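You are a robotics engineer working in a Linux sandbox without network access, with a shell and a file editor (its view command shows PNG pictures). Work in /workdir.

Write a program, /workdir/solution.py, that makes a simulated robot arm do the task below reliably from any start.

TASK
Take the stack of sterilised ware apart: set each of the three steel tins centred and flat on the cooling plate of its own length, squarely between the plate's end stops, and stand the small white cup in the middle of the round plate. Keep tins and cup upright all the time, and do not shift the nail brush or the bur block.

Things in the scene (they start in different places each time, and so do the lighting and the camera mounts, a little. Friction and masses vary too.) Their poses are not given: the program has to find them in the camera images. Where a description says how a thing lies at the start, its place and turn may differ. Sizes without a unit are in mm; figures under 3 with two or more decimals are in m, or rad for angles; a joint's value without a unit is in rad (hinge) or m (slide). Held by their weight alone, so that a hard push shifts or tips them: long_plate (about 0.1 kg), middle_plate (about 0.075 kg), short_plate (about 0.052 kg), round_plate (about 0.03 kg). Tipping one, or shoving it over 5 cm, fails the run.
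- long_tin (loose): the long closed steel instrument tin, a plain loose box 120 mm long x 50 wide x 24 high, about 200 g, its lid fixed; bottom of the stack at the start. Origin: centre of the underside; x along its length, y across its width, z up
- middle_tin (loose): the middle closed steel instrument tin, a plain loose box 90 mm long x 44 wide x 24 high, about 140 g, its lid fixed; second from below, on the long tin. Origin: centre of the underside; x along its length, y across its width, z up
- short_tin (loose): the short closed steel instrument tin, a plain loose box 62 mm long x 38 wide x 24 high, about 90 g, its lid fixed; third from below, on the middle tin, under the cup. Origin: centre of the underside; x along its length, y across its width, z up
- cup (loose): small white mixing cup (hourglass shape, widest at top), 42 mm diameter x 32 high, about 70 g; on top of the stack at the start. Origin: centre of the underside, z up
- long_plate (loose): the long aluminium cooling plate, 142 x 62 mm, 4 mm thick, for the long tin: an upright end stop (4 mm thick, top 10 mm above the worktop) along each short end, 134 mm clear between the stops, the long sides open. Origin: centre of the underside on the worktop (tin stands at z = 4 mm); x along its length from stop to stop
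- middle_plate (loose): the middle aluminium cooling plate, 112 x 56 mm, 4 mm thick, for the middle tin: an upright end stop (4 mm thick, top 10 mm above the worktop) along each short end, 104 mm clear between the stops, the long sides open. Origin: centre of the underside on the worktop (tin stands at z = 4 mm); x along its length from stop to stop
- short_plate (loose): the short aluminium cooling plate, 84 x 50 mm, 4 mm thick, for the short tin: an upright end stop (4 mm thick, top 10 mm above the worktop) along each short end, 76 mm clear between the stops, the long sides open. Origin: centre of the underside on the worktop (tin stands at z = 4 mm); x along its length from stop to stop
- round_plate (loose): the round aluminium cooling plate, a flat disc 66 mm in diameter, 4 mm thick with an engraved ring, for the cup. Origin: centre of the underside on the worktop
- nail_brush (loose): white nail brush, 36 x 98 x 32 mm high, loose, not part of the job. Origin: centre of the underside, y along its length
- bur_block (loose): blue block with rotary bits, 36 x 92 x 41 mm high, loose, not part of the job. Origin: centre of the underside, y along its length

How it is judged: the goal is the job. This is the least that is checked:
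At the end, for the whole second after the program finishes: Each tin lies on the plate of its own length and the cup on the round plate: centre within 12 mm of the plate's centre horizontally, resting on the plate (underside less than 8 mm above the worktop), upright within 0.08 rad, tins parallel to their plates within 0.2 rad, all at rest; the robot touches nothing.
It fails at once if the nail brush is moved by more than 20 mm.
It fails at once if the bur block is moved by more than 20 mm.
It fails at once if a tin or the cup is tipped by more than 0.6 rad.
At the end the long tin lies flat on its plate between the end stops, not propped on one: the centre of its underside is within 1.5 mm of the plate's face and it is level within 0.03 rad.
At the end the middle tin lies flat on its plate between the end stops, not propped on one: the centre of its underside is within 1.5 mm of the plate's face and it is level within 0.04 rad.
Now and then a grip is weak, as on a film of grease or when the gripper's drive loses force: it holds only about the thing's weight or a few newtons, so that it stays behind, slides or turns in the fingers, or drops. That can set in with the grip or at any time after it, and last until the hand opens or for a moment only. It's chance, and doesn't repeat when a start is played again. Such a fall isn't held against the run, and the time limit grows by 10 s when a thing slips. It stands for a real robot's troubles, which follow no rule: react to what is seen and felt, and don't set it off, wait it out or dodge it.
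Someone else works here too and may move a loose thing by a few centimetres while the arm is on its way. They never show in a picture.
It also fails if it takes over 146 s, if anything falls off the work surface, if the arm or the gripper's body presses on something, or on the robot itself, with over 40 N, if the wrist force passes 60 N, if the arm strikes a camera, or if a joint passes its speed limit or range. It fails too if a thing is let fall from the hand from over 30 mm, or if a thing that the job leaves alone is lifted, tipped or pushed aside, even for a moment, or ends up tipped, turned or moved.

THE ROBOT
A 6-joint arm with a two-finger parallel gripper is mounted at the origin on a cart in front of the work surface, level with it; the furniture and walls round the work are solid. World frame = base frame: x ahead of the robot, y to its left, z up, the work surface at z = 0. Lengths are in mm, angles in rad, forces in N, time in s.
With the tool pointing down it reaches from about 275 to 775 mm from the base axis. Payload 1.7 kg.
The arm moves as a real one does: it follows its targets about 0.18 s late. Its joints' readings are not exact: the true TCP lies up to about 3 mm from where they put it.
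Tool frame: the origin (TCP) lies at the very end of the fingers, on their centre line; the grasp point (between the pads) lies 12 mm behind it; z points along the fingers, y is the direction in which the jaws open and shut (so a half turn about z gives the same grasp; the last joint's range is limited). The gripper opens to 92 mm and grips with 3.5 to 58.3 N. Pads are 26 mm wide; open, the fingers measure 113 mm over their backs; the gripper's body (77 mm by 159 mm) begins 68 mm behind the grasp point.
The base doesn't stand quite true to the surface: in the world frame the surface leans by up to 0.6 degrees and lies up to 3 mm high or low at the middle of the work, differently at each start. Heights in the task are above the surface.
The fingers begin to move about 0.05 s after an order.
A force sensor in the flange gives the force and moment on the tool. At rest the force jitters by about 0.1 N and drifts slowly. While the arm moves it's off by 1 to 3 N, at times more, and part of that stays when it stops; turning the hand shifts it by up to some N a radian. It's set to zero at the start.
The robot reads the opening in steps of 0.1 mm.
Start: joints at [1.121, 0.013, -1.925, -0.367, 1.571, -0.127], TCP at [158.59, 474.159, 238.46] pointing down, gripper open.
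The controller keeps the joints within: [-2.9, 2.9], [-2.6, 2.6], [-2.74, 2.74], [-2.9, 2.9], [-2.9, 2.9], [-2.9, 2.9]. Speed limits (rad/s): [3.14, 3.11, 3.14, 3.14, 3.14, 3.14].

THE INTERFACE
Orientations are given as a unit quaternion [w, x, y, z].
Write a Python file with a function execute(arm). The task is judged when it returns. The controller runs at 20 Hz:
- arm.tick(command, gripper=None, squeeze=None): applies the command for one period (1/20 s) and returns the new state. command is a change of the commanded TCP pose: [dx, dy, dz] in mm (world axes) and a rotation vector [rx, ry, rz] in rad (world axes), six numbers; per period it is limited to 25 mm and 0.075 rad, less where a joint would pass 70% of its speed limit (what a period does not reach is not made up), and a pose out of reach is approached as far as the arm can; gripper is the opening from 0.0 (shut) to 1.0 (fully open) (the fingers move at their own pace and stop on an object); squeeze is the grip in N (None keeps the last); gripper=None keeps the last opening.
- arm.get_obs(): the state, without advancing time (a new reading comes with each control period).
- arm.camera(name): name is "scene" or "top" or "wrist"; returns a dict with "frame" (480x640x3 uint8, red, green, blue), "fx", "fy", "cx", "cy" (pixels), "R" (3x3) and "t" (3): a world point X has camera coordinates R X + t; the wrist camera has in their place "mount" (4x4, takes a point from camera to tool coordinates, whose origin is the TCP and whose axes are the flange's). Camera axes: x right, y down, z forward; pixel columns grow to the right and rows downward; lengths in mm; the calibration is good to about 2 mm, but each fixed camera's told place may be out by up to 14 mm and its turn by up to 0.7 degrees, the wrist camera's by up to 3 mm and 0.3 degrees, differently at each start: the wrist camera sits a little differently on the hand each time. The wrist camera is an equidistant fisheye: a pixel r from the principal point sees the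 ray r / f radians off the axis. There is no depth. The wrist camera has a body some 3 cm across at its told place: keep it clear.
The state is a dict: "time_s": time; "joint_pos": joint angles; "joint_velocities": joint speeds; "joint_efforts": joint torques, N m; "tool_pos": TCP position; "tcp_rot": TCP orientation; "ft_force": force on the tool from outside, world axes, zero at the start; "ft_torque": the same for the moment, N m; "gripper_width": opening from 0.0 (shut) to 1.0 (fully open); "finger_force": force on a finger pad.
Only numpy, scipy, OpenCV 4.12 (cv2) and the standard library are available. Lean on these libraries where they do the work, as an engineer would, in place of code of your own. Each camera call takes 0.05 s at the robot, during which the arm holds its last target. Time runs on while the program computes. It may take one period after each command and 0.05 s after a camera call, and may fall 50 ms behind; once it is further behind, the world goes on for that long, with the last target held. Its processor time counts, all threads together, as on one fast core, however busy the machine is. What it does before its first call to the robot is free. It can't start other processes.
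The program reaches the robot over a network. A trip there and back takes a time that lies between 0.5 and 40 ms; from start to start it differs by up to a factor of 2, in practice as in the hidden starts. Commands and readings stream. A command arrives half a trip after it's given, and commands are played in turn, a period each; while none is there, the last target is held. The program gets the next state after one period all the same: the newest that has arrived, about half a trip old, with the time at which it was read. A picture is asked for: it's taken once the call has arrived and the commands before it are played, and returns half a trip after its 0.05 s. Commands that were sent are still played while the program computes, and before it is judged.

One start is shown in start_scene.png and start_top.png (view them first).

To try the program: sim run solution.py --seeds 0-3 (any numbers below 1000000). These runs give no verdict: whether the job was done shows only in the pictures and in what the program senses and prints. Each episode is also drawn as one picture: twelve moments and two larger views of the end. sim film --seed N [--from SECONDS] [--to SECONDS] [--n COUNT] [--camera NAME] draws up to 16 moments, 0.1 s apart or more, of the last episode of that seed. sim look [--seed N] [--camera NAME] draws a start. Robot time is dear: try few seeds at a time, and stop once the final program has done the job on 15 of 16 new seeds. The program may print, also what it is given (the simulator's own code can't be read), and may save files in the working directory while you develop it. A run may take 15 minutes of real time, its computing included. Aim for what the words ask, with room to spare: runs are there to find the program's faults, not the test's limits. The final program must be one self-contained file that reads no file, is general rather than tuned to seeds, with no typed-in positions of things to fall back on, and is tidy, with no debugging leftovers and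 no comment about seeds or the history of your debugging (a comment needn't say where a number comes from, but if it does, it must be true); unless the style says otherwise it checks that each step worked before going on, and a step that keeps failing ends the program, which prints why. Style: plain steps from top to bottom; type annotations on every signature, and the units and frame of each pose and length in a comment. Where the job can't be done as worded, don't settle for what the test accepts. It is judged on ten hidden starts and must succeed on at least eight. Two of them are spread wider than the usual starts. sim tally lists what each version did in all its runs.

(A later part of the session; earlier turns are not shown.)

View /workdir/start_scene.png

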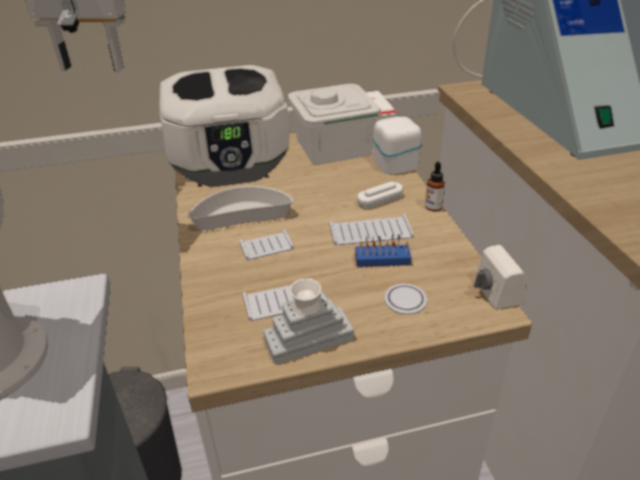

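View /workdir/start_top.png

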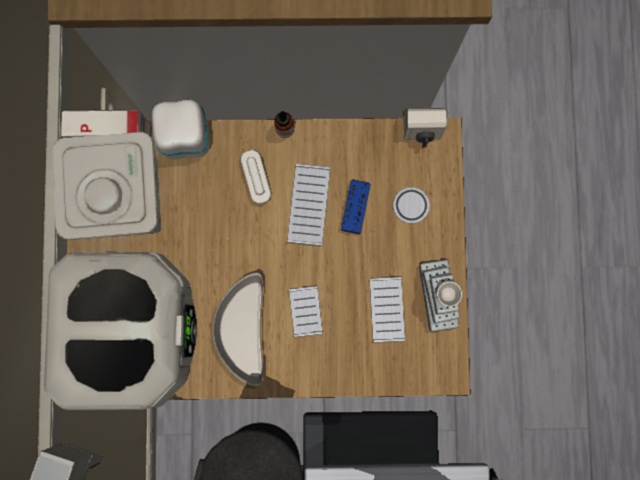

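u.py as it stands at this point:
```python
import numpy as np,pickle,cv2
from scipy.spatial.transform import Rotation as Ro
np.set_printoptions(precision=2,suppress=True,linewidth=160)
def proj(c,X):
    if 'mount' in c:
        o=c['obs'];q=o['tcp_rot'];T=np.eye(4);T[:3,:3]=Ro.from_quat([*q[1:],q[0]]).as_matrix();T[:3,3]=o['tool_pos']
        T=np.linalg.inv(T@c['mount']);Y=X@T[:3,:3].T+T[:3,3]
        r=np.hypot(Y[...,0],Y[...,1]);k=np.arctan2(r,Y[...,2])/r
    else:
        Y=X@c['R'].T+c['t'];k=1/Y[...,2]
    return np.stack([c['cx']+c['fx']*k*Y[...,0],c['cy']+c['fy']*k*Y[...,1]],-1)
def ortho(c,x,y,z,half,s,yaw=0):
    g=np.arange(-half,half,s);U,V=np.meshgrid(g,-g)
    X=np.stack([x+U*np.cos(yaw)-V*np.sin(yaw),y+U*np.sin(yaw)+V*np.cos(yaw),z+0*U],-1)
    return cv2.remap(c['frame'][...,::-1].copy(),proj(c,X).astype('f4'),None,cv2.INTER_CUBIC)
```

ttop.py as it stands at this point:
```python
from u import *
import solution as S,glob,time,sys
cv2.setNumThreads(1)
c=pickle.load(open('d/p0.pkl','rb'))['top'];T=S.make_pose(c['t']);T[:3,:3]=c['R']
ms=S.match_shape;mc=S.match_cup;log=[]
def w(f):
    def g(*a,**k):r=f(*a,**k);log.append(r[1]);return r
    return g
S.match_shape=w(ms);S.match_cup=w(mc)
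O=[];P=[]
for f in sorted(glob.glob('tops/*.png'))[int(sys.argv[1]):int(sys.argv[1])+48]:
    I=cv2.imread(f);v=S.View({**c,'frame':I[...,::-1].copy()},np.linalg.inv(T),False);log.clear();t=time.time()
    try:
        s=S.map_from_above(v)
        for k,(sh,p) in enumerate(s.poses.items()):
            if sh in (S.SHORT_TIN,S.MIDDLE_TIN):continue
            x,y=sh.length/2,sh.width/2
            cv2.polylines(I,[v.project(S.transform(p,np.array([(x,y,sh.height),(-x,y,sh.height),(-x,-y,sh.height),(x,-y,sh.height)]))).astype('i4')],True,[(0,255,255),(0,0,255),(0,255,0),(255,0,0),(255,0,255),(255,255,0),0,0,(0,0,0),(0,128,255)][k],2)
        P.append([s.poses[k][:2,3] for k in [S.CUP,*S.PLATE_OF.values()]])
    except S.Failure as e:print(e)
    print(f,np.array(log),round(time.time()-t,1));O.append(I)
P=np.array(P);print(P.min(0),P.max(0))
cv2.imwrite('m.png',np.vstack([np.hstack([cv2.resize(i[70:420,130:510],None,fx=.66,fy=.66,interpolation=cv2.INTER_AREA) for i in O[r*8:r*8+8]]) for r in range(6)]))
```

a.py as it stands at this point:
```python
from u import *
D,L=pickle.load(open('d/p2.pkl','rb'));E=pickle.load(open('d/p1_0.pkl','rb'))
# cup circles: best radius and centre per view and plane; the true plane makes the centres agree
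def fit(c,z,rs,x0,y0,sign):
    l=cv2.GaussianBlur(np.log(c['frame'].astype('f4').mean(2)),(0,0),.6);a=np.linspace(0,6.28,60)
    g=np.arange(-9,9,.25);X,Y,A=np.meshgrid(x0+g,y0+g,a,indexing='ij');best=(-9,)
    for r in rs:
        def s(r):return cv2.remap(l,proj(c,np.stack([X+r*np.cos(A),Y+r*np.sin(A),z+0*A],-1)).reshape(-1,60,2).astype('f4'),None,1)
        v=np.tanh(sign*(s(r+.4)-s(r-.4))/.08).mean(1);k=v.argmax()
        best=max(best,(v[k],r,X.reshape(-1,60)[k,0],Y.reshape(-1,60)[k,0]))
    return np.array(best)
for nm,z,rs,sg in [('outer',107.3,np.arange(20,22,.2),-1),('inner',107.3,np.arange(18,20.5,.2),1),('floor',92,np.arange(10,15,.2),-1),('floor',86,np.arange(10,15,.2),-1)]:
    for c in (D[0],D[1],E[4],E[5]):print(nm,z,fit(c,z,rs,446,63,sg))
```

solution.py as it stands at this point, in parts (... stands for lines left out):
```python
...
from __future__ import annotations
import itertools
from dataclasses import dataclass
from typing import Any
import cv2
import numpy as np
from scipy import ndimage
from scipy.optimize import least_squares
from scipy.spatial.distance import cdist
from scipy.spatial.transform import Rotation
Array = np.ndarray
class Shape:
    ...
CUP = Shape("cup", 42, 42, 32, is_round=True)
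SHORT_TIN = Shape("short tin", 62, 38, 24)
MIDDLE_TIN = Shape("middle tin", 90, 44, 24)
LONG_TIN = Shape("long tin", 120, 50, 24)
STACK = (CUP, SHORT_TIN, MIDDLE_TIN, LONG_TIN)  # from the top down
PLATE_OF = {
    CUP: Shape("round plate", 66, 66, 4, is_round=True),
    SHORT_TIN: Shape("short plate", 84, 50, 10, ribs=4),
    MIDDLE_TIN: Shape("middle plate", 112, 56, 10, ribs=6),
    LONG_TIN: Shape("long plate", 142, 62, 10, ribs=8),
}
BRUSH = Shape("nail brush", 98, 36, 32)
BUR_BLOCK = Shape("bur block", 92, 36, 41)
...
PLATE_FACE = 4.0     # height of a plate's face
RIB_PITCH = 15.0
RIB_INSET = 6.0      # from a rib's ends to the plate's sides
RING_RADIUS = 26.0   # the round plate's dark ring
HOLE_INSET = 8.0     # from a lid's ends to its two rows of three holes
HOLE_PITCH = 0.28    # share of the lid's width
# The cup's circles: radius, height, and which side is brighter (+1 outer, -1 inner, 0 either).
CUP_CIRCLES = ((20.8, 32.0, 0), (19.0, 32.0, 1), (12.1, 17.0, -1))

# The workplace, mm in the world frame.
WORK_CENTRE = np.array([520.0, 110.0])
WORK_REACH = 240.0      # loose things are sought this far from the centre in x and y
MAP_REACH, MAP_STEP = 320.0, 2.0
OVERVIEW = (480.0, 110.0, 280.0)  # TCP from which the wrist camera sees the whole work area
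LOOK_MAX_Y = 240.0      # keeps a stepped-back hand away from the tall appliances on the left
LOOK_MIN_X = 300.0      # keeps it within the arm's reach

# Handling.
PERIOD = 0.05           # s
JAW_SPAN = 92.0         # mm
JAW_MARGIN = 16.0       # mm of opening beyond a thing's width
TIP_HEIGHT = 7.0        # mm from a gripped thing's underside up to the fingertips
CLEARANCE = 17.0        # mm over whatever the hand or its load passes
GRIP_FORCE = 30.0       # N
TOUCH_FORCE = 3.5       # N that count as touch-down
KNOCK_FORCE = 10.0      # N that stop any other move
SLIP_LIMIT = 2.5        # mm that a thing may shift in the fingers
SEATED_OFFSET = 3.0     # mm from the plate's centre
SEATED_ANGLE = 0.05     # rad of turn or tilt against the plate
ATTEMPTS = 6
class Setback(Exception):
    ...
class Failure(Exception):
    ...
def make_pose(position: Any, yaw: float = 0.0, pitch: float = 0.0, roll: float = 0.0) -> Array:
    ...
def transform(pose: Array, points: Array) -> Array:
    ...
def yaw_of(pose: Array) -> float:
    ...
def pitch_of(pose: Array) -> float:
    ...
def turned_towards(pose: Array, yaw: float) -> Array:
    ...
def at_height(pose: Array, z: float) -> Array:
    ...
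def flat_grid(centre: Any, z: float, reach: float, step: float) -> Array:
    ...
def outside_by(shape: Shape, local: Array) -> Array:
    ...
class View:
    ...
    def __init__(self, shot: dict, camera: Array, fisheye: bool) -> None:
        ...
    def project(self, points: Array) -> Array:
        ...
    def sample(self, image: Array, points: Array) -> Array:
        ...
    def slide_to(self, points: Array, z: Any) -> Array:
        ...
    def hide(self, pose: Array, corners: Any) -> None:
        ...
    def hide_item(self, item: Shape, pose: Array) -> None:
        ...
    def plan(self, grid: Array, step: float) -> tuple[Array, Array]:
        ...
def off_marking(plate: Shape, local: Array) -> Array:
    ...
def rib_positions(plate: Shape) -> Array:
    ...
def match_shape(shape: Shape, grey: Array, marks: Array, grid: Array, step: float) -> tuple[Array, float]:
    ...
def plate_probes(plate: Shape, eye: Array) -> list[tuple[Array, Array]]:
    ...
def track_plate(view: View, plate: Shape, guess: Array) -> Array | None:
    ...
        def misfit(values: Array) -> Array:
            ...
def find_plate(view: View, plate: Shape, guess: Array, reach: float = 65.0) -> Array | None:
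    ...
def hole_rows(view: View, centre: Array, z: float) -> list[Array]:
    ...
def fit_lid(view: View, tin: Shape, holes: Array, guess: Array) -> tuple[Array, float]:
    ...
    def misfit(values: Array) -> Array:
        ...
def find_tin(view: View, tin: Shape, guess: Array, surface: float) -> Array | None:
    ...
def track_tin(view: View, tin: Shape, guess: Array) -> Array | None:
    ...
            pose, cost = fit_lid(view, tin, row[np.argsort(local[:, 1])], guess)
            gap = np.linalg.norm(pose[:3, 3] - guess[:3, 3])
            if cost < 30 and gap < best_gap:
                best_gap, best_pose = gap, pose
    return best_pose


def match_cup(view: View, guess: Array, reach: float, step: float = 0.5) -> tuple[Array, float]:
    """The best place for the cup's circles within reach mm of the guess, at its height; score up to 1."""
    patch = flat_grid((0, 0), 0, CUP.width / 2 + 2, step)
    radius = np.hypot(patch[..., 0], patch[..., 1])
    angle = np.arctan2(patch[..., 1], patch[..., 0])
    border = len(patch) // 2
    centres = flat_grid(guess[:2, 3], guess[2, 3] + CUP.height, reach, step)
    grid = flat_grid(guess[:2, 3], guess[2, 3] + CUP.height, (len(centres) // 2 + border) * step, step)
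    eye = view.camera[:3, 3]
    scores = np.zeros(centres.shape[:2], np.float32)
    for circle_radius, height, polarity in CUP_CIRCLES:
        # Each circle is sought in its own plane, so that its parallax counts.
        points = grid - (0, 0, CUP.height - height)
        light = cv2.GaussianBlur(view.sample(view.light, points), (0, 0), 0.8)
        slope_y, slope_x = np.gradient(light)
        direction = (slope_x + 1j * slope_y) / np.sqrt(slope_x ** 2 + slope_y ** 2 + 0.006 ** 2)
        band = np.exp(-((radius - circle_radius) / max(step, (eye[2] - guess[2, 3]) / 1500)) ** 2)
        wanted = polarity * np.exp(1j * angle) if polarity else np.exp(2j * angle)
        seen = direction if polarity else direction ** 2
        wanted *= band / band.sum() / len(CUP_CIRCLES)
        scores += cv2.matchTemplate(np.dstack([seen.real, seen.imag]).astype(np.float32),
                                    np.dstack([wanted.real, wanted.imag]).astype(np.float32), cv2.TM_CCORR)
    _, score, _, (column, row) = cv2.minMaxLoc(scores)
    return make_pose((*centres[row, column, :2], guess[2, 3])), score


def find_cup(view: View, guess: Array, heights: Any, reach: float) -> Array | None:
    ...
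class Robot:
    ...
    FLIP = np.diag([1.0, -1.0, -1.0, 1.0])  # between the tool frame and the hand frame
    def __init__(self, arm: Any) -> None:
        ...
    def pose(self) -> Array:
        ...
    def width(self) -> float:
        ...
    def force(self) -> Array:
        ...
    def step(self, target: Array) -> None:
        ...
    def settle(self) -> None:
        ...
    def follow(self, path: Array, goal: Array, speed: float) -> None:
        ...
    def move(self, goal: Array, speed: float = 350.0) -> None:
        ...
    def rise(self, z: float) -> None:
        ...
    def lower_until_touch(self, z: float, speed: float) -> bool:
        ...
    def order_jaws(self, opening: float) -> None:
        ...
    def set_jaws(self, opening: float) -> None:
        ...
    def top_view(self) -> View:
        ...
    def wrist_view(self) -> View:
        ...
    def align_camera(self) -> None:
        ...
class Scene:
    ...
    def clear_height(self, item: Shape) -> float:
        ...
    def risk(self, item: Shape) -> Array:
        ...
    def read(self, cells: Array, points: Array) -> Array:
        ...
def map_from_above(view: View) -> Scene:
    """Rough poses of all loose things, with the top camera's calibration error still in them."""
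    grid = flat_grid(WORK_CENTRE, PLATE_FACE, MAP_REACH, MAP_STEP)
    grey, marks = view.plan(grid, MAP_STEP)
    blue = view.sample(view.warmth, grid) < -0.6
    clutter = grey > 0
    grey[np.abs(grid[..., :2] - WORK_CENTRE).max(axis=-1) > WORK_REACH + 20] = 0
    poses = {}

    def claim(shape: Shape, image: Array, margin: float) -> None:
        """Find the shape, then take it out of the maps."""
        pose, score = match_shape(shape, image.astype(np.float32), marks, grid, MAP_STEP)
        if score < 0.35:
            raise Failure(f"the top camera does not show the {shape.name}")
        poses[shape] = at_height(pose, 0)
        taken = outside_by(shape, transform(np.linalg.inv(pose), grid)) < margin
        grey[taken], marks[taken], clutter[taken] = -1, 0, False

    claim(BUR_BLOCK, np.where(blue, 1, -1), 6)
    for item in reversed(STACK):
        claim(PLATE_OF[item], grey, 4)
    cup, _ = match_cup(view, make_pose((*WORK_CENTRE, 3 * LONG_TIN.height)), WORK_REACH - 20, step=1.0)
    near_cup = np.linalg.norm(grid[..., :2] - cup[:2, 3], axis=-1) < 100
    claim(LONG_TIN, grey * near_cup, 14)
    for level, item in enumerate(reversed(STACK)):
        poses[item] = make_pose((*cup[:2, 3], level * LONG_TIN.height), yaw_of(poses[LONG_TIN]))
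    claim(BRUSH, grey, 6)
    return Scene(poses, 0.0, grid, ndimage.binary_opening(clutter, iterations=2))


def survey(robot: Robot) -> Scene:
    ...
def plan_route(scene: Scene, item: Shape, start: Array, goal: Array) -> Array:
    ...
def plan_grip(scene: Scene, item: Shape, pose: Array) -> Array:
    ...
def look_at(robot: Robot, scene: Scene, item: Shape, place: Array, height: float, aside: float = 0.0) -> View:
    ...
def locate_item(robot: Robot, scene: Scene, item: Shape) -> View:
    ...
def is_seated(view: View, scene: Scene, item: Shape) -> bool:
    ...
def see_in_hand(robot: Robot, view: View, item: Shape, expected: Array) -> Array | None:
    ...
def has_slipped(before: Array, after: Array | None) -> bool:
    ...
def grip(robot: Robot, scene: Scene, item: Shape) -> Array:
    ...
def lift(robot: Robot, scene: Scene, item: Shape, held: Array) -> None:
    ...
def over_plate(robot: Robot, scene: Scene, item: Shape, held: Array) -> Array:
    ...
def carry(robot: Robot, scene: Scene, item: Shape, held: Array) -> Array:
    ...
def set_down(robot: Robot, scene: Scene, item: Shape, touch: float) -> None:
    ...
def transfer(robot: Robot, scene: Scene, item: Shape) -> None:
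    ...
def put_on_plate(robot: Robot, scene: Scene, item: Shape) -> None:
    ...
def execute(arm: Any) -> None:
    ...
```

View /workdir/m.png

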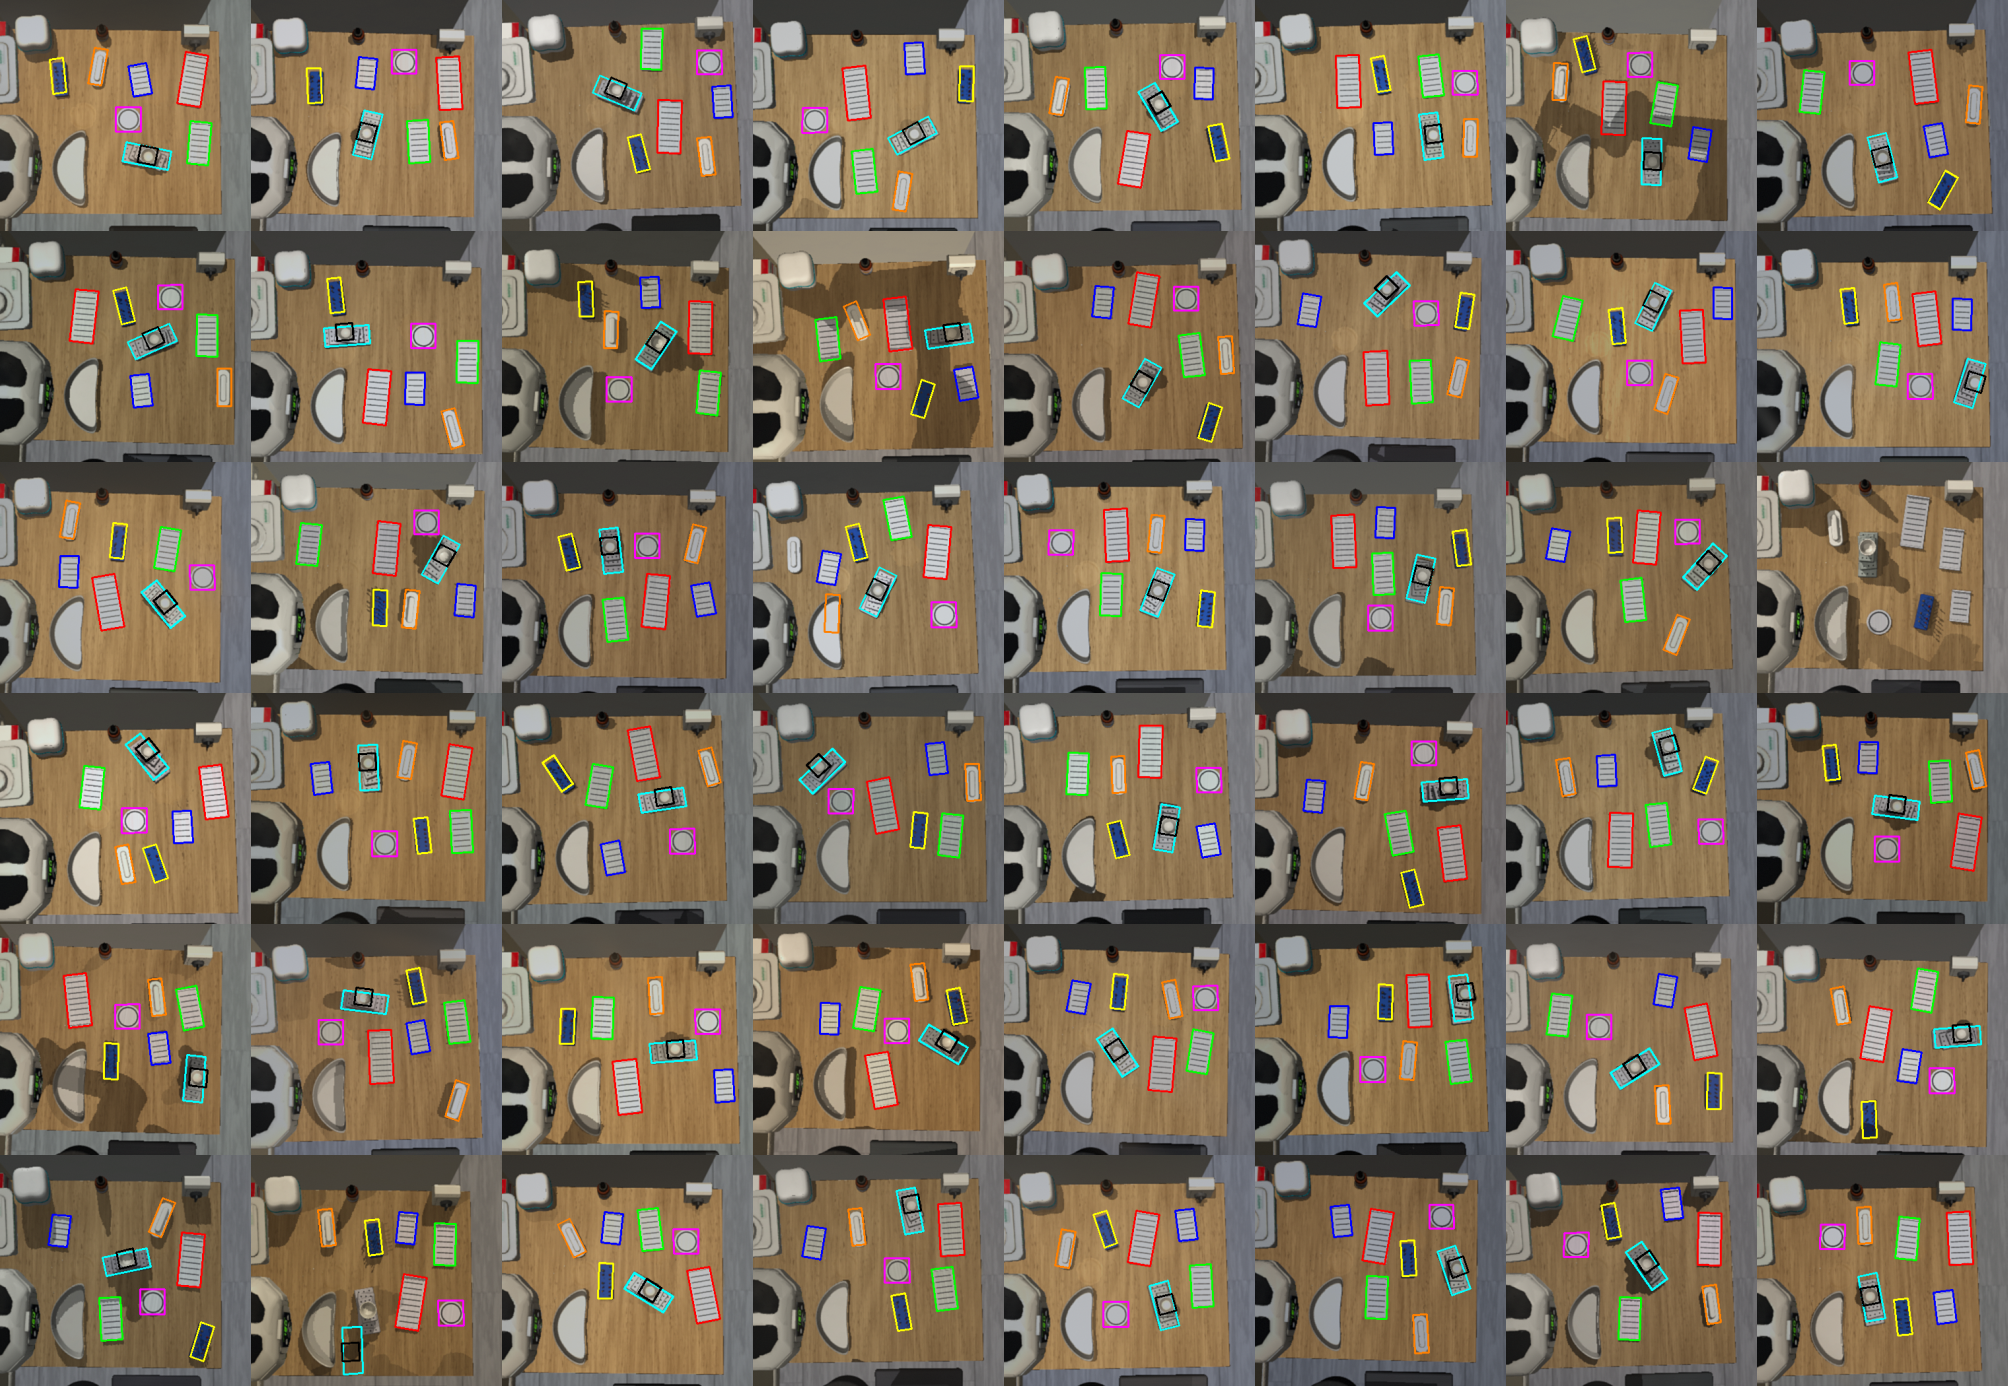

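```bash
cd /workdir; python3 - <<'E'
s=open('solution.py').read()
def R(a,b):
    global s
    assert s.count(a)==1,a
    s=s.replace(a,b)
R('''WORK_CENTRE = np.array([520.0, 110.0])
WORK_REACH = 240.0      # loose things are sought this far from the centre in x and y
MAP_REACH, MAP_STEP = 320.0, 2.0
''','''MAP_CENTRE = (520.0, 130.0)  # the map is a square that covers the free part of the worktop
MAP_REACH = 310.0
MAP_STEP = 2.0
''')
R("flat_grid(WORK_CENTRE,","flat_grid(MAP_CENTRE,")
R("    grey[np.abs(grid[..., :2] - WORK_CENTRE).max(axis=-1) > WORK_REACH + 20] = 0\n","")
R('''    cup, _ = match_cup(view, make_pose((*WORK_CENTRE, 3 * LONG_TIN.height)), WORK_REACH - 20, step=1.0)
    near_cup = np.linalg.norm(grid[..., :2] - cup[:2, 3], axis=-1) < 100
    claim(LONG_TIN, grey * near_cup, 14)
    for level, item in enumerate(reversed(STACK)):
        poses[item] = make_pose((*cup[:2, 3], level * LONG_TIN.height), yaw_of(poses[LONG_TIN]))
''','''    claim(LONG_TIN, grey, 14)
    for level, item in enumerate(reversed(STACK)):
        poses[item] = at_height(poses[LONG_TIN], level * LONG_TIN.height)
''')
R("reach: float, step: float = 0.5) -> tuple[Array, float]:","reach: float) -> tuple[Array, float]:")
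R('''score up to 1."""
''','''score up to 1."""
    step = 0.5
''')
R("    eye = view.camera[:3, 3]\n    scores = np.zeros(centres.shape[:2], np.float32)\n",
'''    grey, _ = view.plan(grid, step)
    disc = (radius < CUP.width / 2 - 2).astype(np.float32)
    scores = cv2.matchTemplate(grey.clip(max=0), disc / disc.sum(), cv2.TM_CCORR)  # wood inside counts against
''')
R("/ max(step, (eye[2] - guess[2, 3]) / 1500))","/ step)")
open('solution.py','w').write(s)
E
cat > tw.py <<'E'
from u import *
import solution as S,time
cv2.setNumThreads(1)
class A:
    def __init__(s,c):s.c=c
    def get_obs(s):return s.c['obs']
    def camera(s,n):return s.c
def V(c):r=S.Robot(A(c));return r,r.wrist_view()
def f(p):return None if p is None else np.r_[p[:3,3],S.yaw_of(p)*100,S.pitch_of(p)*100]
if __name__=='__main__':
  D,L=pickle.load(open('d/p2.pkl','rb'));E=pickle.load(open('d/p1_0.pkl','rb'))
  r=S.Robot(A(E[10]));r.align_camera();print('shift',r.camera_shift)
  G=dict(zip(S.STACK,[(590.5,-44.5,0),(447.5,-85.5,.09),(609.5,55.5,-.19),(601,248,-.185)]))
  for k,(it,(x,y,a)) in enumerate(G.items()):
    pl=S.PLATE_OF[it];g=S.make_pose((x,y,2),a);t=time.time()
    print(pl.name,f(S.find_plate(V(E[3])[1],pl,g,45)),time.time()-t)
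    for j in range(9):
        r,v=V(D[9*k+j]);h=r.pose();t=time.time()
        src=S.make_pose((447,64,3+72-24*k),.2*(k>0))
        if j<3:
            p=S.match_cup(v,src,50) if k==0 else (S.find_tin(v,it,src,3),0)
            print(j,f(p[0]),p[1],round(time.time()-t,2))
            if k==0:print('   levels',[round(S.match_cup(v,S.at_height(src,z),50)[1],2) for z in(3,27,51,71,75,79)])
        elif j<8:
            e=S.make_pose((0,0,-6));p=S.see_in_hand(r,v,it,e);sc=S.match_cup(v,h@e,12)[1] if k==0 else 0
            v.hide_item(it,h@(e if p is None else p))
            print(j,'hand',f(p),sc,'plate',f(S.track_plate(v,pl,g)) if j>4 else '',f(S.find_plate(v,pl,g)) if j==5 else '',round(time.time()-t,2))
        else:
            p=S.match_cup(v,S.at_height(g,7),50) if k==0 else (S.find_tin(v,it,g,3),0)
            v.hide_item(it,p[0]);print(j,f(p[0]),p[1],f(S.track_plate(v,pl,g)))
  for c in E[3:8]+D[9:36:3]:
    v=V(c)[1];print('nocup',[round(S.match_cup(v,S.make_pose((620,120,z)),100)[1],2) for z in (3,27,51,75)])
  print('emptyplate',[S.match_cup(V(E[7])[1],S.make_pose((590,-45,z)),40)[1] for z in (3,7,27,51,75)],[S.match_cup(V(D[5])[1],S.make_pose((590,-45,z)),40)[1] for z in (3,7,27,51,75)])
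E
export OMP_NUM_THREADS=1; python3 tw.py; python3 ttop.py 0 | cut -c1-70
```

View /workdir/m.png

```text
shift 2.5512484339827504
round plate [591.07 -43.84   0.33  -0.     0.  ] 0.029762744903564453
0 [447.  63.  75.   0.  -0.] 0.8978956341743469 0.05
   levels [0.36, 0.42, 0.69, 0.95, 0.9, 0.75]
1 [446.5  62.5  75.    0.   -0. ] 0.7857729196548462 0.04
   levels [0.25, 0.28, 0.41, 0.82, 0.79, 0.71]
2 [446.5  62.   75.    0.   -0. ] 0.7180944681167603 0.04
   levels [0.34, 0.26, 0.39, 0.76, 0.72, 0.56]
3 hand [ 0.   -2.5  -6.    0.    0.16] 0.5974072813987732 plate   0.03
4 hand [ 0.  -2.5 -6.  -0.  -0. ] 0.5822503566741943 plate   0.03
5 hand [-0.   -2.5  -6.    0.    0.19] 0.5494661927223206 plate [590.04 -44.34   2.06   4.11  -0.  ] [590.04 -44.34   2.06   4.11  -0.  ] 0.07
6 hand [ 0.   -2.5  -6.    0.    0.22] 0.5779831409454346 plate [589.2  -44.58   2.02 -15.06   0.  ]  0.05
7 hand [ 1.   -3.   -6.    0.   -0.03] 0.7244645953178406 plate [588.99 -44.89   1.38  -0.03   0.  ]  0.04
8 [592. -46.   7.   0.  -0.] 0.8968894481658936 [589.62 -44.4    2.02   0.    -0.  ]
short plate [449.05 -84.69   2.07  10.19  -0.  ] 0.1427748203277588
0 [ 445.54   63.35   51.3  -293.35    0.24] 0 0.05
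1 [ 445.66   62.7    51.37 -293.54    0.32] 0 0.04
2 [ 445.72   62.59   51.67 -293.46    0.38] 0 0.04
3 hand [ 0.59 -2.42 -5.5   0.76 -0.  ] 0 plate   0.04
4 hand [ 0.58 -2.43 -5.57  0.73  0.  ] 0 plate   0.05
5 hand [ 0.76 -2.38 -5.47  0.68 -0.  ] 0 plate [447.71 -85.42   2.89   9.9   -0.  ] [447.71 -85.42   2.87   9.9   -0.  ] 0.21
6 hand [ 0.89 -2.22 -5.18  0.4  -0.  ] 0 plate [447.81 -85.53   2.73   9.83  -0.  ]  0.05
7 hand [ 3.21 -3.32 -3.52  0.38 -0.  ] 0 plate [447.28 -85.83   2.05   9.93  -0.  ]  0.05
8 [ 450.76  -88.02    6.57 -304.85   -0.45] 0 [447.53 -85.16   2.77   9.97  -0.  ]
middle plate [610.61  57.33   4.14 -19.3    0.  ] 0.18309664726257324
0 [ 448.19   66.61   27.33 -296.33   -0.21] 0 0.04
1 [ 448.71   65.93   28.25 -296.12    1.07] 0 0.04
2 [ 447.98   65.85   27.42 -296.34   -0.02] 0 0.04
3 hand [-1.82 -2.24 -5.07  0.3  -0.  ] 0 plate   0.04
4 hand [-1.79 -2.27 -5.01  0.29 -0.  ] 0 plate   0.04
5 hand [-1.87 -2.3  -5.28  0.39  0.  ] 0 plate [609.95  56.     3.82 -19.25   0.  ] [609.94  56.     3.82 -19.25   0.  ] 0.24
6 hand [-1.98 -2.49 -5.64  0.56  0.  ] 0 plate [609.91  55.71   3.4  -19.12   0.  ]  0.05
7 hand [ 0.87 -1.99 -2.46  0.56 -0.  ] 0 plate [609.44  55.65   2.69 -19.13   0.  ]  0.05
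8 [609.65  54.58   6.7  -18.78   1.29] 0 [609.68  56.45   3.41 -19.13   0.  ]
long plate [602.57 247.74   5.52 -18.65   0.  ] 0.23250269889831543
0 [ 449.68   67.25    3.49 -295.62    0.78] 0 0.03
1 [ 449.79   66.56    3.41 -295.78   -0.2 ] 0 0.03
2 None 0 0.03
3 hand [-2.4  -2.56 -5.    0.15  0.  ] 0 plate   0.04
4 hand [-2.4  -2.52 -4.95  0.15  0.  ] 0 plate   0.04
5 hand [-2.37 -2.57 -4.8   0.29  0.  ] 0 plate [602.59 247.15   4.57 -18.66   0.  ] [602.59 247.15   4.57 -18.66   0.  ] 0.29
6 hand [-2.33 -2.57 -4.67  0.32  0.  ] 0 plate [602.99 246.17   3.89 -18.65   0.  ]  0.05
7 hand [-0.54 -1.58 -2.86  0.18 -0.  ] 0 plate [602.39 246.35   3.37 -18.73   0.  ]  0.04
8 [600.   248.     8.59 -18.52  -0.87] 0 [602.65 246.86   2.02 -18.53   0.  ]
nocup [0.19, 0.24, 0.26, 0.2]
nocup [0.26, 0.27, 0.23, 0.31]
nocup [0.18, 0.23, 0.29, 0.62]
nocup [0.23, 0.29, 0.4, 0.69]
nocup [0.23, 0.23, 0.3, 0.24]
nocup [0.11, 0.12, 0.11, 0.1]
nocup [0.18, 0.2, 0.19, 0.14]
nocup [0.24, 0.24, 0.22, 0.2]
nocup [0.12, 0.1, 0.09, 0.09]
nocup [0.17, 0.19, 0.15, 0.14]
nocup [0.27, 0.28, 0.27, 0.18]
nocup [0.1, 0.09, 0.09, 0.09]
nocup [0.23, 0.27, 0.15, 0.12]
nocup [0.23, 0.23, 0.2, 0.19]
emptyplate [0.3812123239040375, 0.38091161847114563, 0.3726390600204468, 0.44988688826560974, 0.6527764201164246] [0.3319113254547119, 0.2625187039375305, 0.30670398473739624, 0.5577212572097778, 0.22680020332336426]
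tops/100.png [0.63 1.33 1.43 1.36 1.72 0.74 0.79] 2.6
tops/101.png [0.78 1.37 1.36 1.34 1.56 0.89 0.78] 2.7
tops/102.png [0.75 1.36 1.36 1.42 1.69 0.69 0.76] 2.7
tops/103.png [0.8  1.34 1.45 1.38 1.6  0.82 0.78] 2.7
tops/104.png [0.83 1.28 1.35 1.35 1.64 0.72 0.78] 2.7
tops/105.png [0.83 1.41 1.34 1.37 1.71 0.8  0.8 ] 2.7
tops/106.png [0.78 1.46 1.47 1.44 1.8  0.75 0.75] 2.7
tops/107.png [0.86 1.41 1.47 1.42 1.61 0.84 0.78] 2.6
tops/108.png [0.82 1.43 1.4  1.42 1.68 0.7  0.79] 2.7
tops/109.png [0.88 1.33 1.48 1.43 1.75 0.63 0.8 ] 2.6
tops/110.png [0.79 1.52 1.45 1.4  1.77 0.8  0.74] 2.8
tops/111.png [0.81 1.29 1.34 1.37 1.65 0.61 0.75] 2.6
tops/112.png [0.83 1.5  1.37 1.37 1.75 0.82 0.75] 2.7
tops/113.png [0.74 1.25 1.3  1.36 1.61 0.77 0.77] 2.6
tops/114.png [0.81 1.26 1.29 1.35 1.59 0.74 0.76] 2.6
tops/115.png [0.84 1.37 1.33 1.44 1.69 0.7  0.78] 2.5
tops/116.png [0.68 1.3  1.29 1.31 1.51 0.72 0.76] 2.6
tops/117.png [0.75 1.42 1.42 1.38 1.77 0.8  0.78] 2.7
tops/118.png [0.79 1.34 1.48 1.44 1.68 0.82 0.81] 2.6
tops/119.png [0.83 1.38 1.43 1.37 1.75 0.79 0.76] 2.6
tops/120.png [0.8  1.33 1.44 1.31 1.7  0.8  0.8 ] 2.5
tops/121.png [0.62 1.36 1.39 1.4  1.66 0.72 0.73] 2.6
tops/122.png [0.55 1.42 1.34 1.41 1.67 0.8  0.79] 2.6
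tops/123.png [0.83 1.41 1.33 1.39 1.79 0.74 0.76] 2.6
tops/124.png [0.8  1.46 1.44 1.32 1.67 0.65 0.78] 2.5
tops/125.png [0.59 1.31 1.27 1.34 1.72 0.73 0.78] 2.5
tops/126.png [0.83 1.34 1.37 1.35 1.76 0.73 0.78] 2.6
tops/127.png [0.81 1.42 1.33 1.33 1.67 0.61 0.77] 2.6
tops/128.png [0.83 1.39 1.37 1.36 1.79 0.73 0.78] 2.6
tops/129.png [0.86 1.42 1.45 1.47 1.76 0.61 0.77] 2.6
tops/130.png [0.85 1.37 1.31 1.44 1.67 0.62 0.77] 2.5
tops/131.png [0.77 1.4  1.42 1.44 1.68 0.73 0.76] 2.5
tops/132.png [0.79 1.44 1.36 1.43 1.77 0.68 0.75] 2.5
tops/133.png [0.64 1.33 1.36 1.42 1.59 0.73 0.76] 2.5
tops/134.png [0.75 1.45 1.42 1.36 1.72 0.67 0.79] 2.4
tops/135.png [0.62 1.42 1.4  1.43 1.65 0.7  0.78] 2.4
tops/136.png [0.75 1.39 1.35 1.32 1.68 0.81 0.78] 2.4
tops/137.png [0.85 1.42 1.37 1.44 1.71 0.65 0.77] 2.4
tops/138.png [0.62 1.39 1.43 1.36 1.71 0.79 0.76] 2.4
tops/139.png [0.77 1.38 1.5  1.34 1.81 0.73 0.77] 2.6
tops/140.png [0.86 1.32 1.41 1.37 1.65 0.66 0.78] 2.6
tops/141.png [0.75 1.34 1.5  1.43 1.79 0.73 0.74] 2.5
tops/142.png [0.75 1.44 1.41 1.32 1.65 0.79 0.81] 2.5
tops/143.png [0.69 1.32 1.37 1.38 1.62 0.76 0.77] 2.7
tops/144.png [0.67 1.35 1.38 1.26 1.62 0.73 0.78] 2.6
tops/145.png [0.8  1.46 1.47 1.43 1.81 0.72 0.79] 2.5
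tops/146.png [0.64 1.44 1.3  1.39 1.66 0.72 0.74] 2.5
tops/147.png [0.82 1.5  1.37 1.46 1.74 0.8  0.79] 2.6
[[418. -68.]
 [424. -68.]
 [410. -96.]
 [394. -82.]
 [408. -76.]] [[704. 306.]
 [692. 344.]
 [722. 358.]
 [722. 352.]
 [696. 288.]]
```

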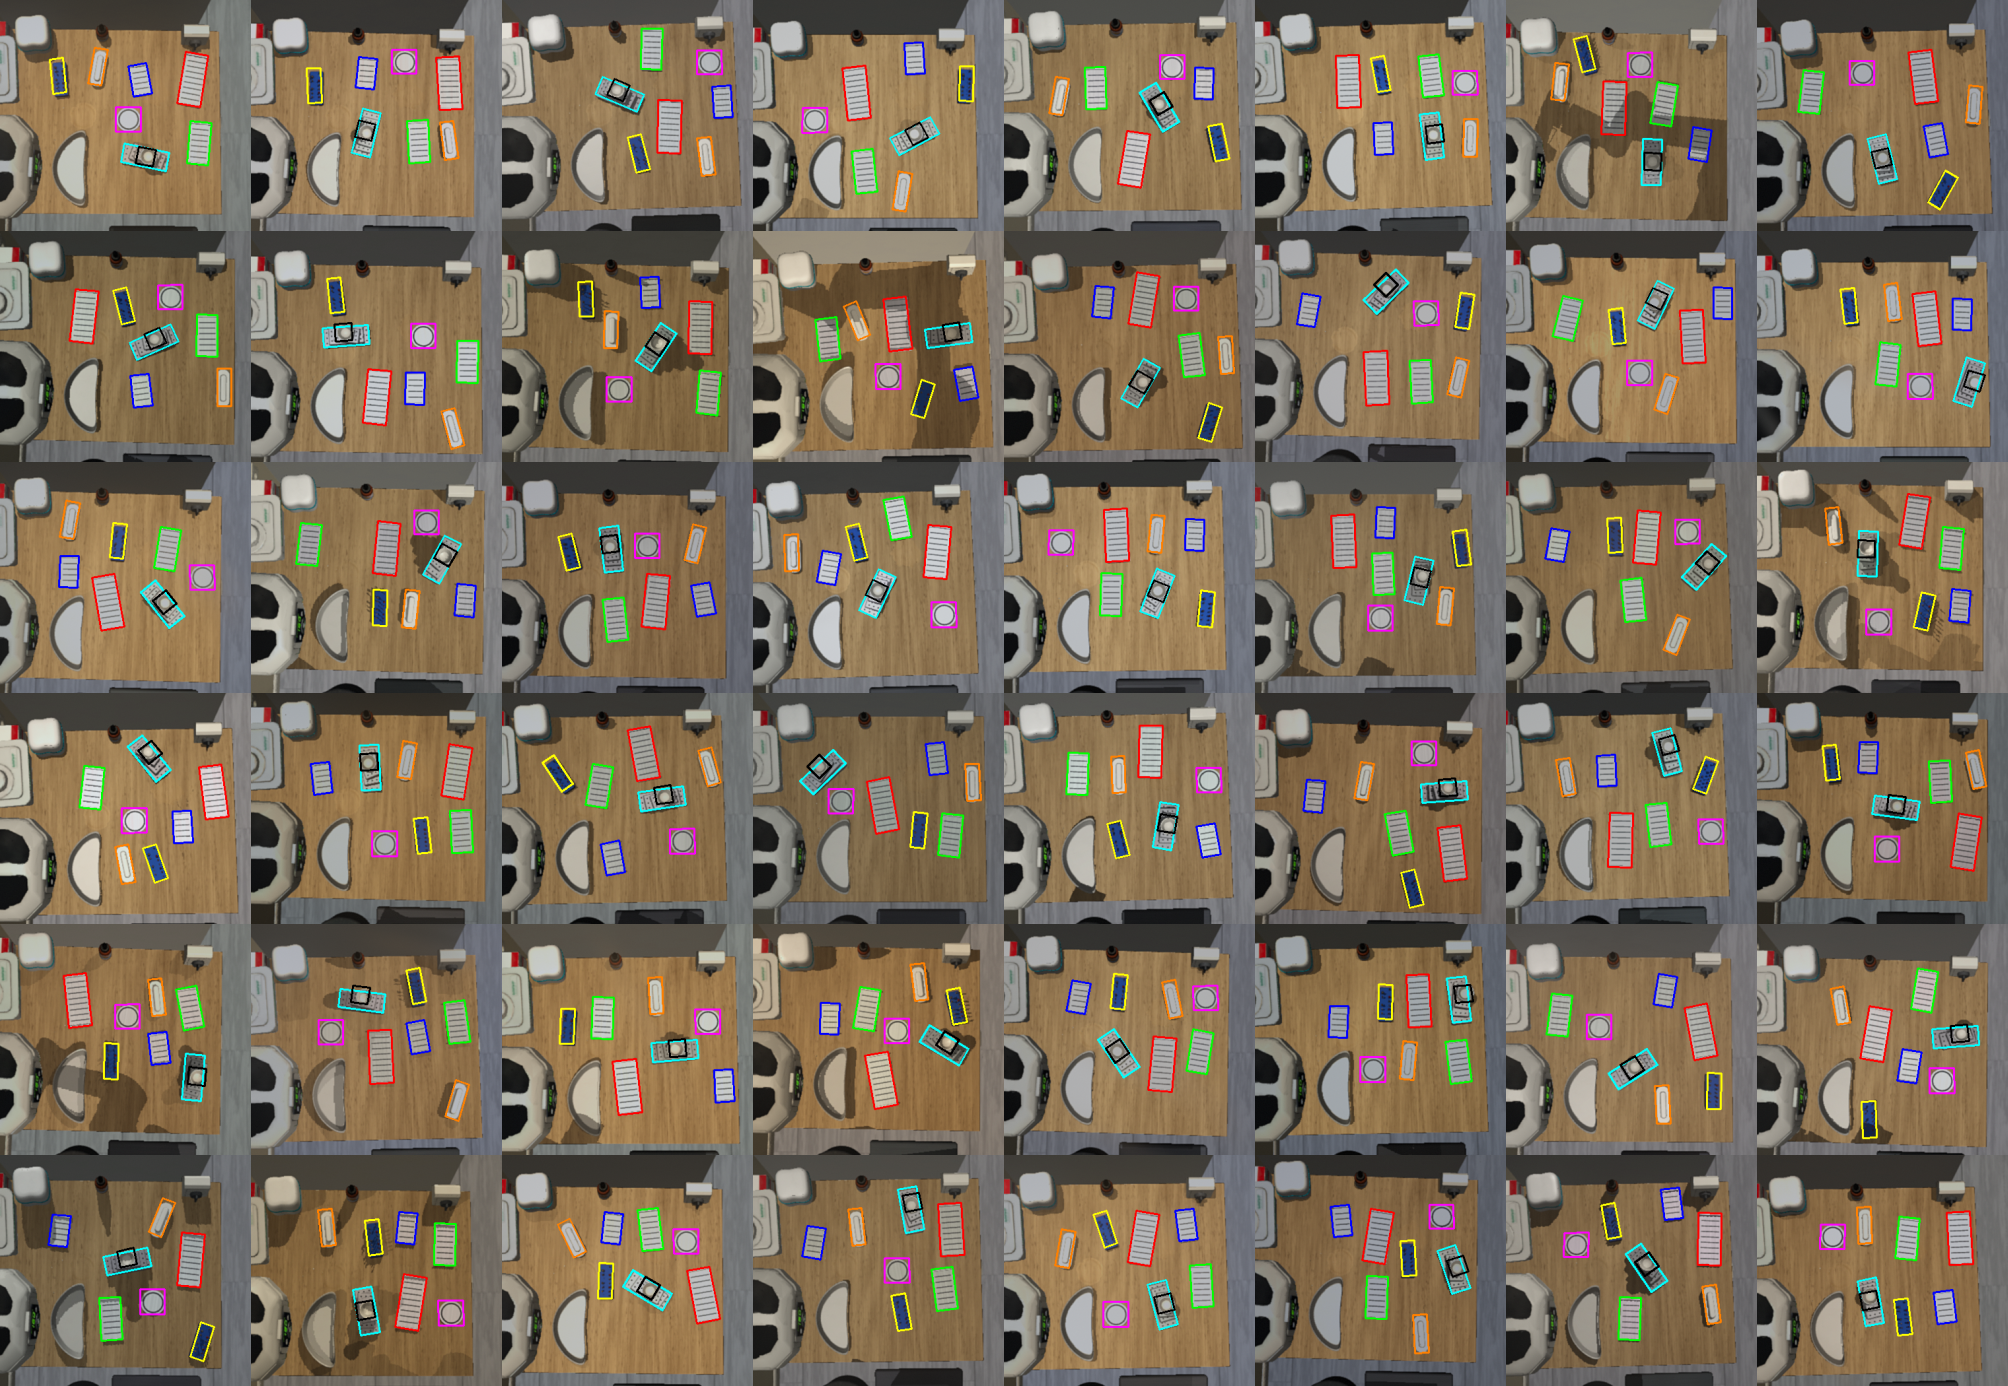

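```bash
cd /workdir; cat > ed.py <<'E'
s=open('solution.py').read()
def R(a,b):
    global s
    assert s.count(a)==1,a
    s=s.replace(a,b)
def W():open('solution.py','w').write(s)
E
python3 - <<'E'
from ed import *
R('''    scores = cv2.matchTemplate(grey.clip(max=0), disc / disc.sum(), cv2.TM_CCORR)  # wood inside counts against
''','''    wood = cv2.matchTemplate((-grey).clip(0), disc / disc.sum(), cv2.TM_CCORR)
    fits = []
''')
R(" / band.sum() / len(CUP_CIRCLES)"," / band.sum()")
R('''        scores += cv2.matchTemplate(np.dstack([seen.real, seen.imag]).astype(np.float32),
                                    np.dstack([wanted.real, wanted.imag]).astype(np.float32), cv2.TM_CCORR)
''','''        fits.append(cv2.matchTemplate(np.dstack([seen.real, seen.imag]).astype(np.float32),
                                      np.dstack([wanted.real, wanted.imag]).astype(np.float32), cv2.TM_CCORR))
    # The worst circle counts most, or the round plate's ring would pass for the cup.
    scores = 0.4 * np.mean(fits, axis=0) + 0.6 * np.min(fits, axis=0) - wood
''')
W()
E
OMP_NUM_THREADS=1 python3 tw.py | grep -v '^[0-9] .*\] 0 '
cat > mk.py <<'E'
# builds a logging copy of the solution for development
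s=open('solution.py').read()
s+='''

import pickle,os,builtins
_exec=execute
class _Arm:
    def __init__(s,a):s.a=a;s.shots=[];s.log=[];s.txt=[]
    def get_obs(s):return s.a.get_obs()
    def tick(s,c,**k):
        o=s.a.tick(c,**k);s.log.append(o);return o
    def camera(s,n):
        c=s.a.camera(n);s.shots.append({**c,'obs':s.a.get_obs(),'name':n});return c
def execute(arm):
    global print,match_cup
    a=_Arm(arm)
    def print(*x):
        t='%.1f [%d] '%(arm.get_obs()['time_s'],len(a.shots)-1)+' '.join(map(str,x));a.txt.append(t);builtins.print(t)
    mc=match_cup;sc=[]
    def match_cup(*x):
        r=mc(*x);sc.append((len(a.shots)-1,r[1]));return r
    try:_exec(a)
    finally:
        builtins.print('cup scores',{k:round(max(v for j,v in sc if j==k),2) for k,_ in sc})
        k=str(int(a.shots[0]['t'][0]*100))
        builtins.print('log',k)
        pickle.dump((a.shots,a.log,a.txt),open(f'/workdir/d/r{k}.pkl','wb'))
'''
open('dev.py','w').write(s)
E
python3 mk.py; time sim run dev.py --seeds 0-2
```

```text
shift 2.5512484339827504
round plate [591.07 -43.84   0.33  -0.     0.  ] 0.028428316116333008
0 [447.   62.5  75.    0.   -0. ] 0.8380178213119507 0.04
   levels [0.18, 0.33, 0.5, 0.91, 0.84, 0.68]
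1 [446.5  62.   75.    0.   -0. ] 0.7554433345794678 0.04
   levels [0.22, 0.23, 0.34, 0.79, 0.76, 0.63]
2 [446.  62.  75.   0.  -0.] 0.6891458630561829 0.04
   levels [0.26, 0.25, 0.31, 0.74, 0.69, 0.53]
3 hand [ 0.   -2.   -6.    0.    0.16] 0.5188475847244263 plate   0.03
4 hand [ 0. -2. -6. -0. -0.] 0.5066290497779846 plate   0.03
5 hand [-0.   -2.   -6.    0.    0.19] 0.4821511507034302 plate [590.04 -44.34   2.06   4.11  -0.  ] [590.04 -44.34   2.06   4.11  -0.  ] 0.08
6 hand [ 0.   -2.   -6.    0.    0.22] 0.4773668944835663 plate [589.2  -44.58   2.02 -15.06   0.  ]  0.05
7 hand [ 0.5  -3.   -6.    0.   -0.03] 0.701958179473877 plate [588.98 -44.87   1.46  -0.     0.  ]  0.04
8 [592. -46.   7.   0.  -0.] 0.8090784549713135 [589.62 -44.4    2.02   0.    -0.  ]
short plate [449.05 -84.69   2.07  10.19  -0.  ] 0.13011455535888672
middle plate [610.61  57.33   4.14 -19.3    0.  ] 0.17874455451965332
long plate [602.57 247.74   5.52 -18.65   0.  ] 0.21517252922058105
2 None 0 0.03
nocup [0.15, 0.2, 0.18, 0.15]
nocup [0.18, 0.2, 0.18, 0.22]
nocup [0.13, 0.14, 0.22, 0.32]
nocup [0.19, 0.23, 0.19, 0.44]
nocup [0.17, 0.18, 0.2, 0.23]
nocup [0.07, 0.07, 0.07, 0.06]
nocup [0.11, 0.18, 0.09, 0.07]
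nocup [0.16, 0.15, 0.15, 0.14]
nocup [0.09, 0.08, 0.07, 0.06]
nocup [0.08, 0.15, 0.1, 0.13]
nocup [0.22, 0.22, 0.24, 0.16]
nocup [0.08, 0.08, 0.07, 0.05]
nocup [0.17, 0.19, 0.14, 0.11]
nocup [0.17, 0.15, 0.15, 0.15]
emptyplate [0.36985158920288086, 0.3645836114883423, 0.2796710431575775, 0.2824658453464508, 0.4315246641635895] [0.13547658920288086, 0.1397445648908615, 0.14261320233345032, 0.22390340268611908, 0.09841173887252808]
seed 0: ran (63.16 s, 4.9 s of it while the program computed)
  peaks (forces smoothed over 0.04 s; joint_speed as a share of its limit): {'wrist_N': 8.93, 'joint_speed': 0.3}
  printed:
    19.1 [8] cup: 1.3 mm and 0.000 rad from its seat
    31.7 [14] short tin: 1.5 mm and 0.018 rad from its seat
    43.7 [20] middle tin: 1.2 mm and 0.003 rad from its seat
    56.9 [26] long tin: 1.5 mm and 0.003 rad from its seat
    58.4 [27] middle tin: 1.0 mm and 0.006 rad from its seat
    60.1 [28] short tin: 1.6 mm and 0.018 rad from its seat
    61.8 [29] cup: 1.4 mm and 0.000 rad from its seat
    61.8 [29] All four things are on their plates.
    cup scores {3: 0.85, 4: 0.71, 5: 0.5, 6: 0.49, 7: 0.5, 8: 0.9, 29: 0.91}
    log 14620
seed 1: ran (113.22 s, 5.73 s of it while the program computed)
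  peaks (forces smoothed over 0.04 s; joint_speed as a share of its limit): {'wrist_N': 9.09, 'joint_speed': 0.37}
  printed:
    20.1 [8] cup: 1.6 mm and 0.000 rad from its seat
    42.9 [19] short tin: 0.1 mm and 0.025 rad from its seat
    54.8 [25] middle tin: 1.1 mm and 0.004 rad from its seat
    90.9 [43] long tin: it slipped out of the fingers
    111.8 [54] Stopped: the long tin could not be set on its plate: it does not sit squarely.
    cup scores {3: 0.93, 4: 0.77, 5: 0.65, 6: 0.65, 7: 0.66, 8: 0.98}
    log 14651
seed 2: ran (68.5 s, 4.78 s of it while the program computed)
  peaks (forces smoothed over 0.04 s; joint_speed as a share of its limit): {'wrist_N': 6.85, 'joint_speed': 0.3}; upsets: ['round_plate was moved 19 mm at 6.9 s']
  printed:
    12.3 [7] round plate: it is not where it was seen
    21.2 [10] cup: 1.6 mm and 0.000 rad from its seat
    33.4 [16] short tin: 1.4 mm and 0.007 rad from its seat
    38.1 [19] middle tin: it slipped out of the fingers
    49.9 [25] middle tin: 1.0 mm and 0.001 rad from its seat
    62.3 [31] long tin: 0.5 mm and 0.007 rad from its seat
    64.0 [32] middle tin: 1.2 mm and 0.007 rad from its seat
    65.5 [33] short tin: 1.3 mm and 0.002 rad from its seat
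    67.2 [34] cup: 1.4 mm and 0.000 rad from its seat
    67.2 [34] All four things are on their plates.
    cup scores {3: 0.89, 4: 0.74, 5: 0.66, 6: 0.62, 7: 0.65, 9: 0.65, 10: 0.96, 34: 0.97}
    log 15037
seed 0 drawn, picture: /workdir/pics/film_6_0.png
seed 1 drawn, picture: /workdir/pics/film_6_1.png
seed 2 drawn, picture: /workdir/pics/film_6_2.png
3 run

real	1m46.925s
user	0m0.027s
sys	0m0.004s
```

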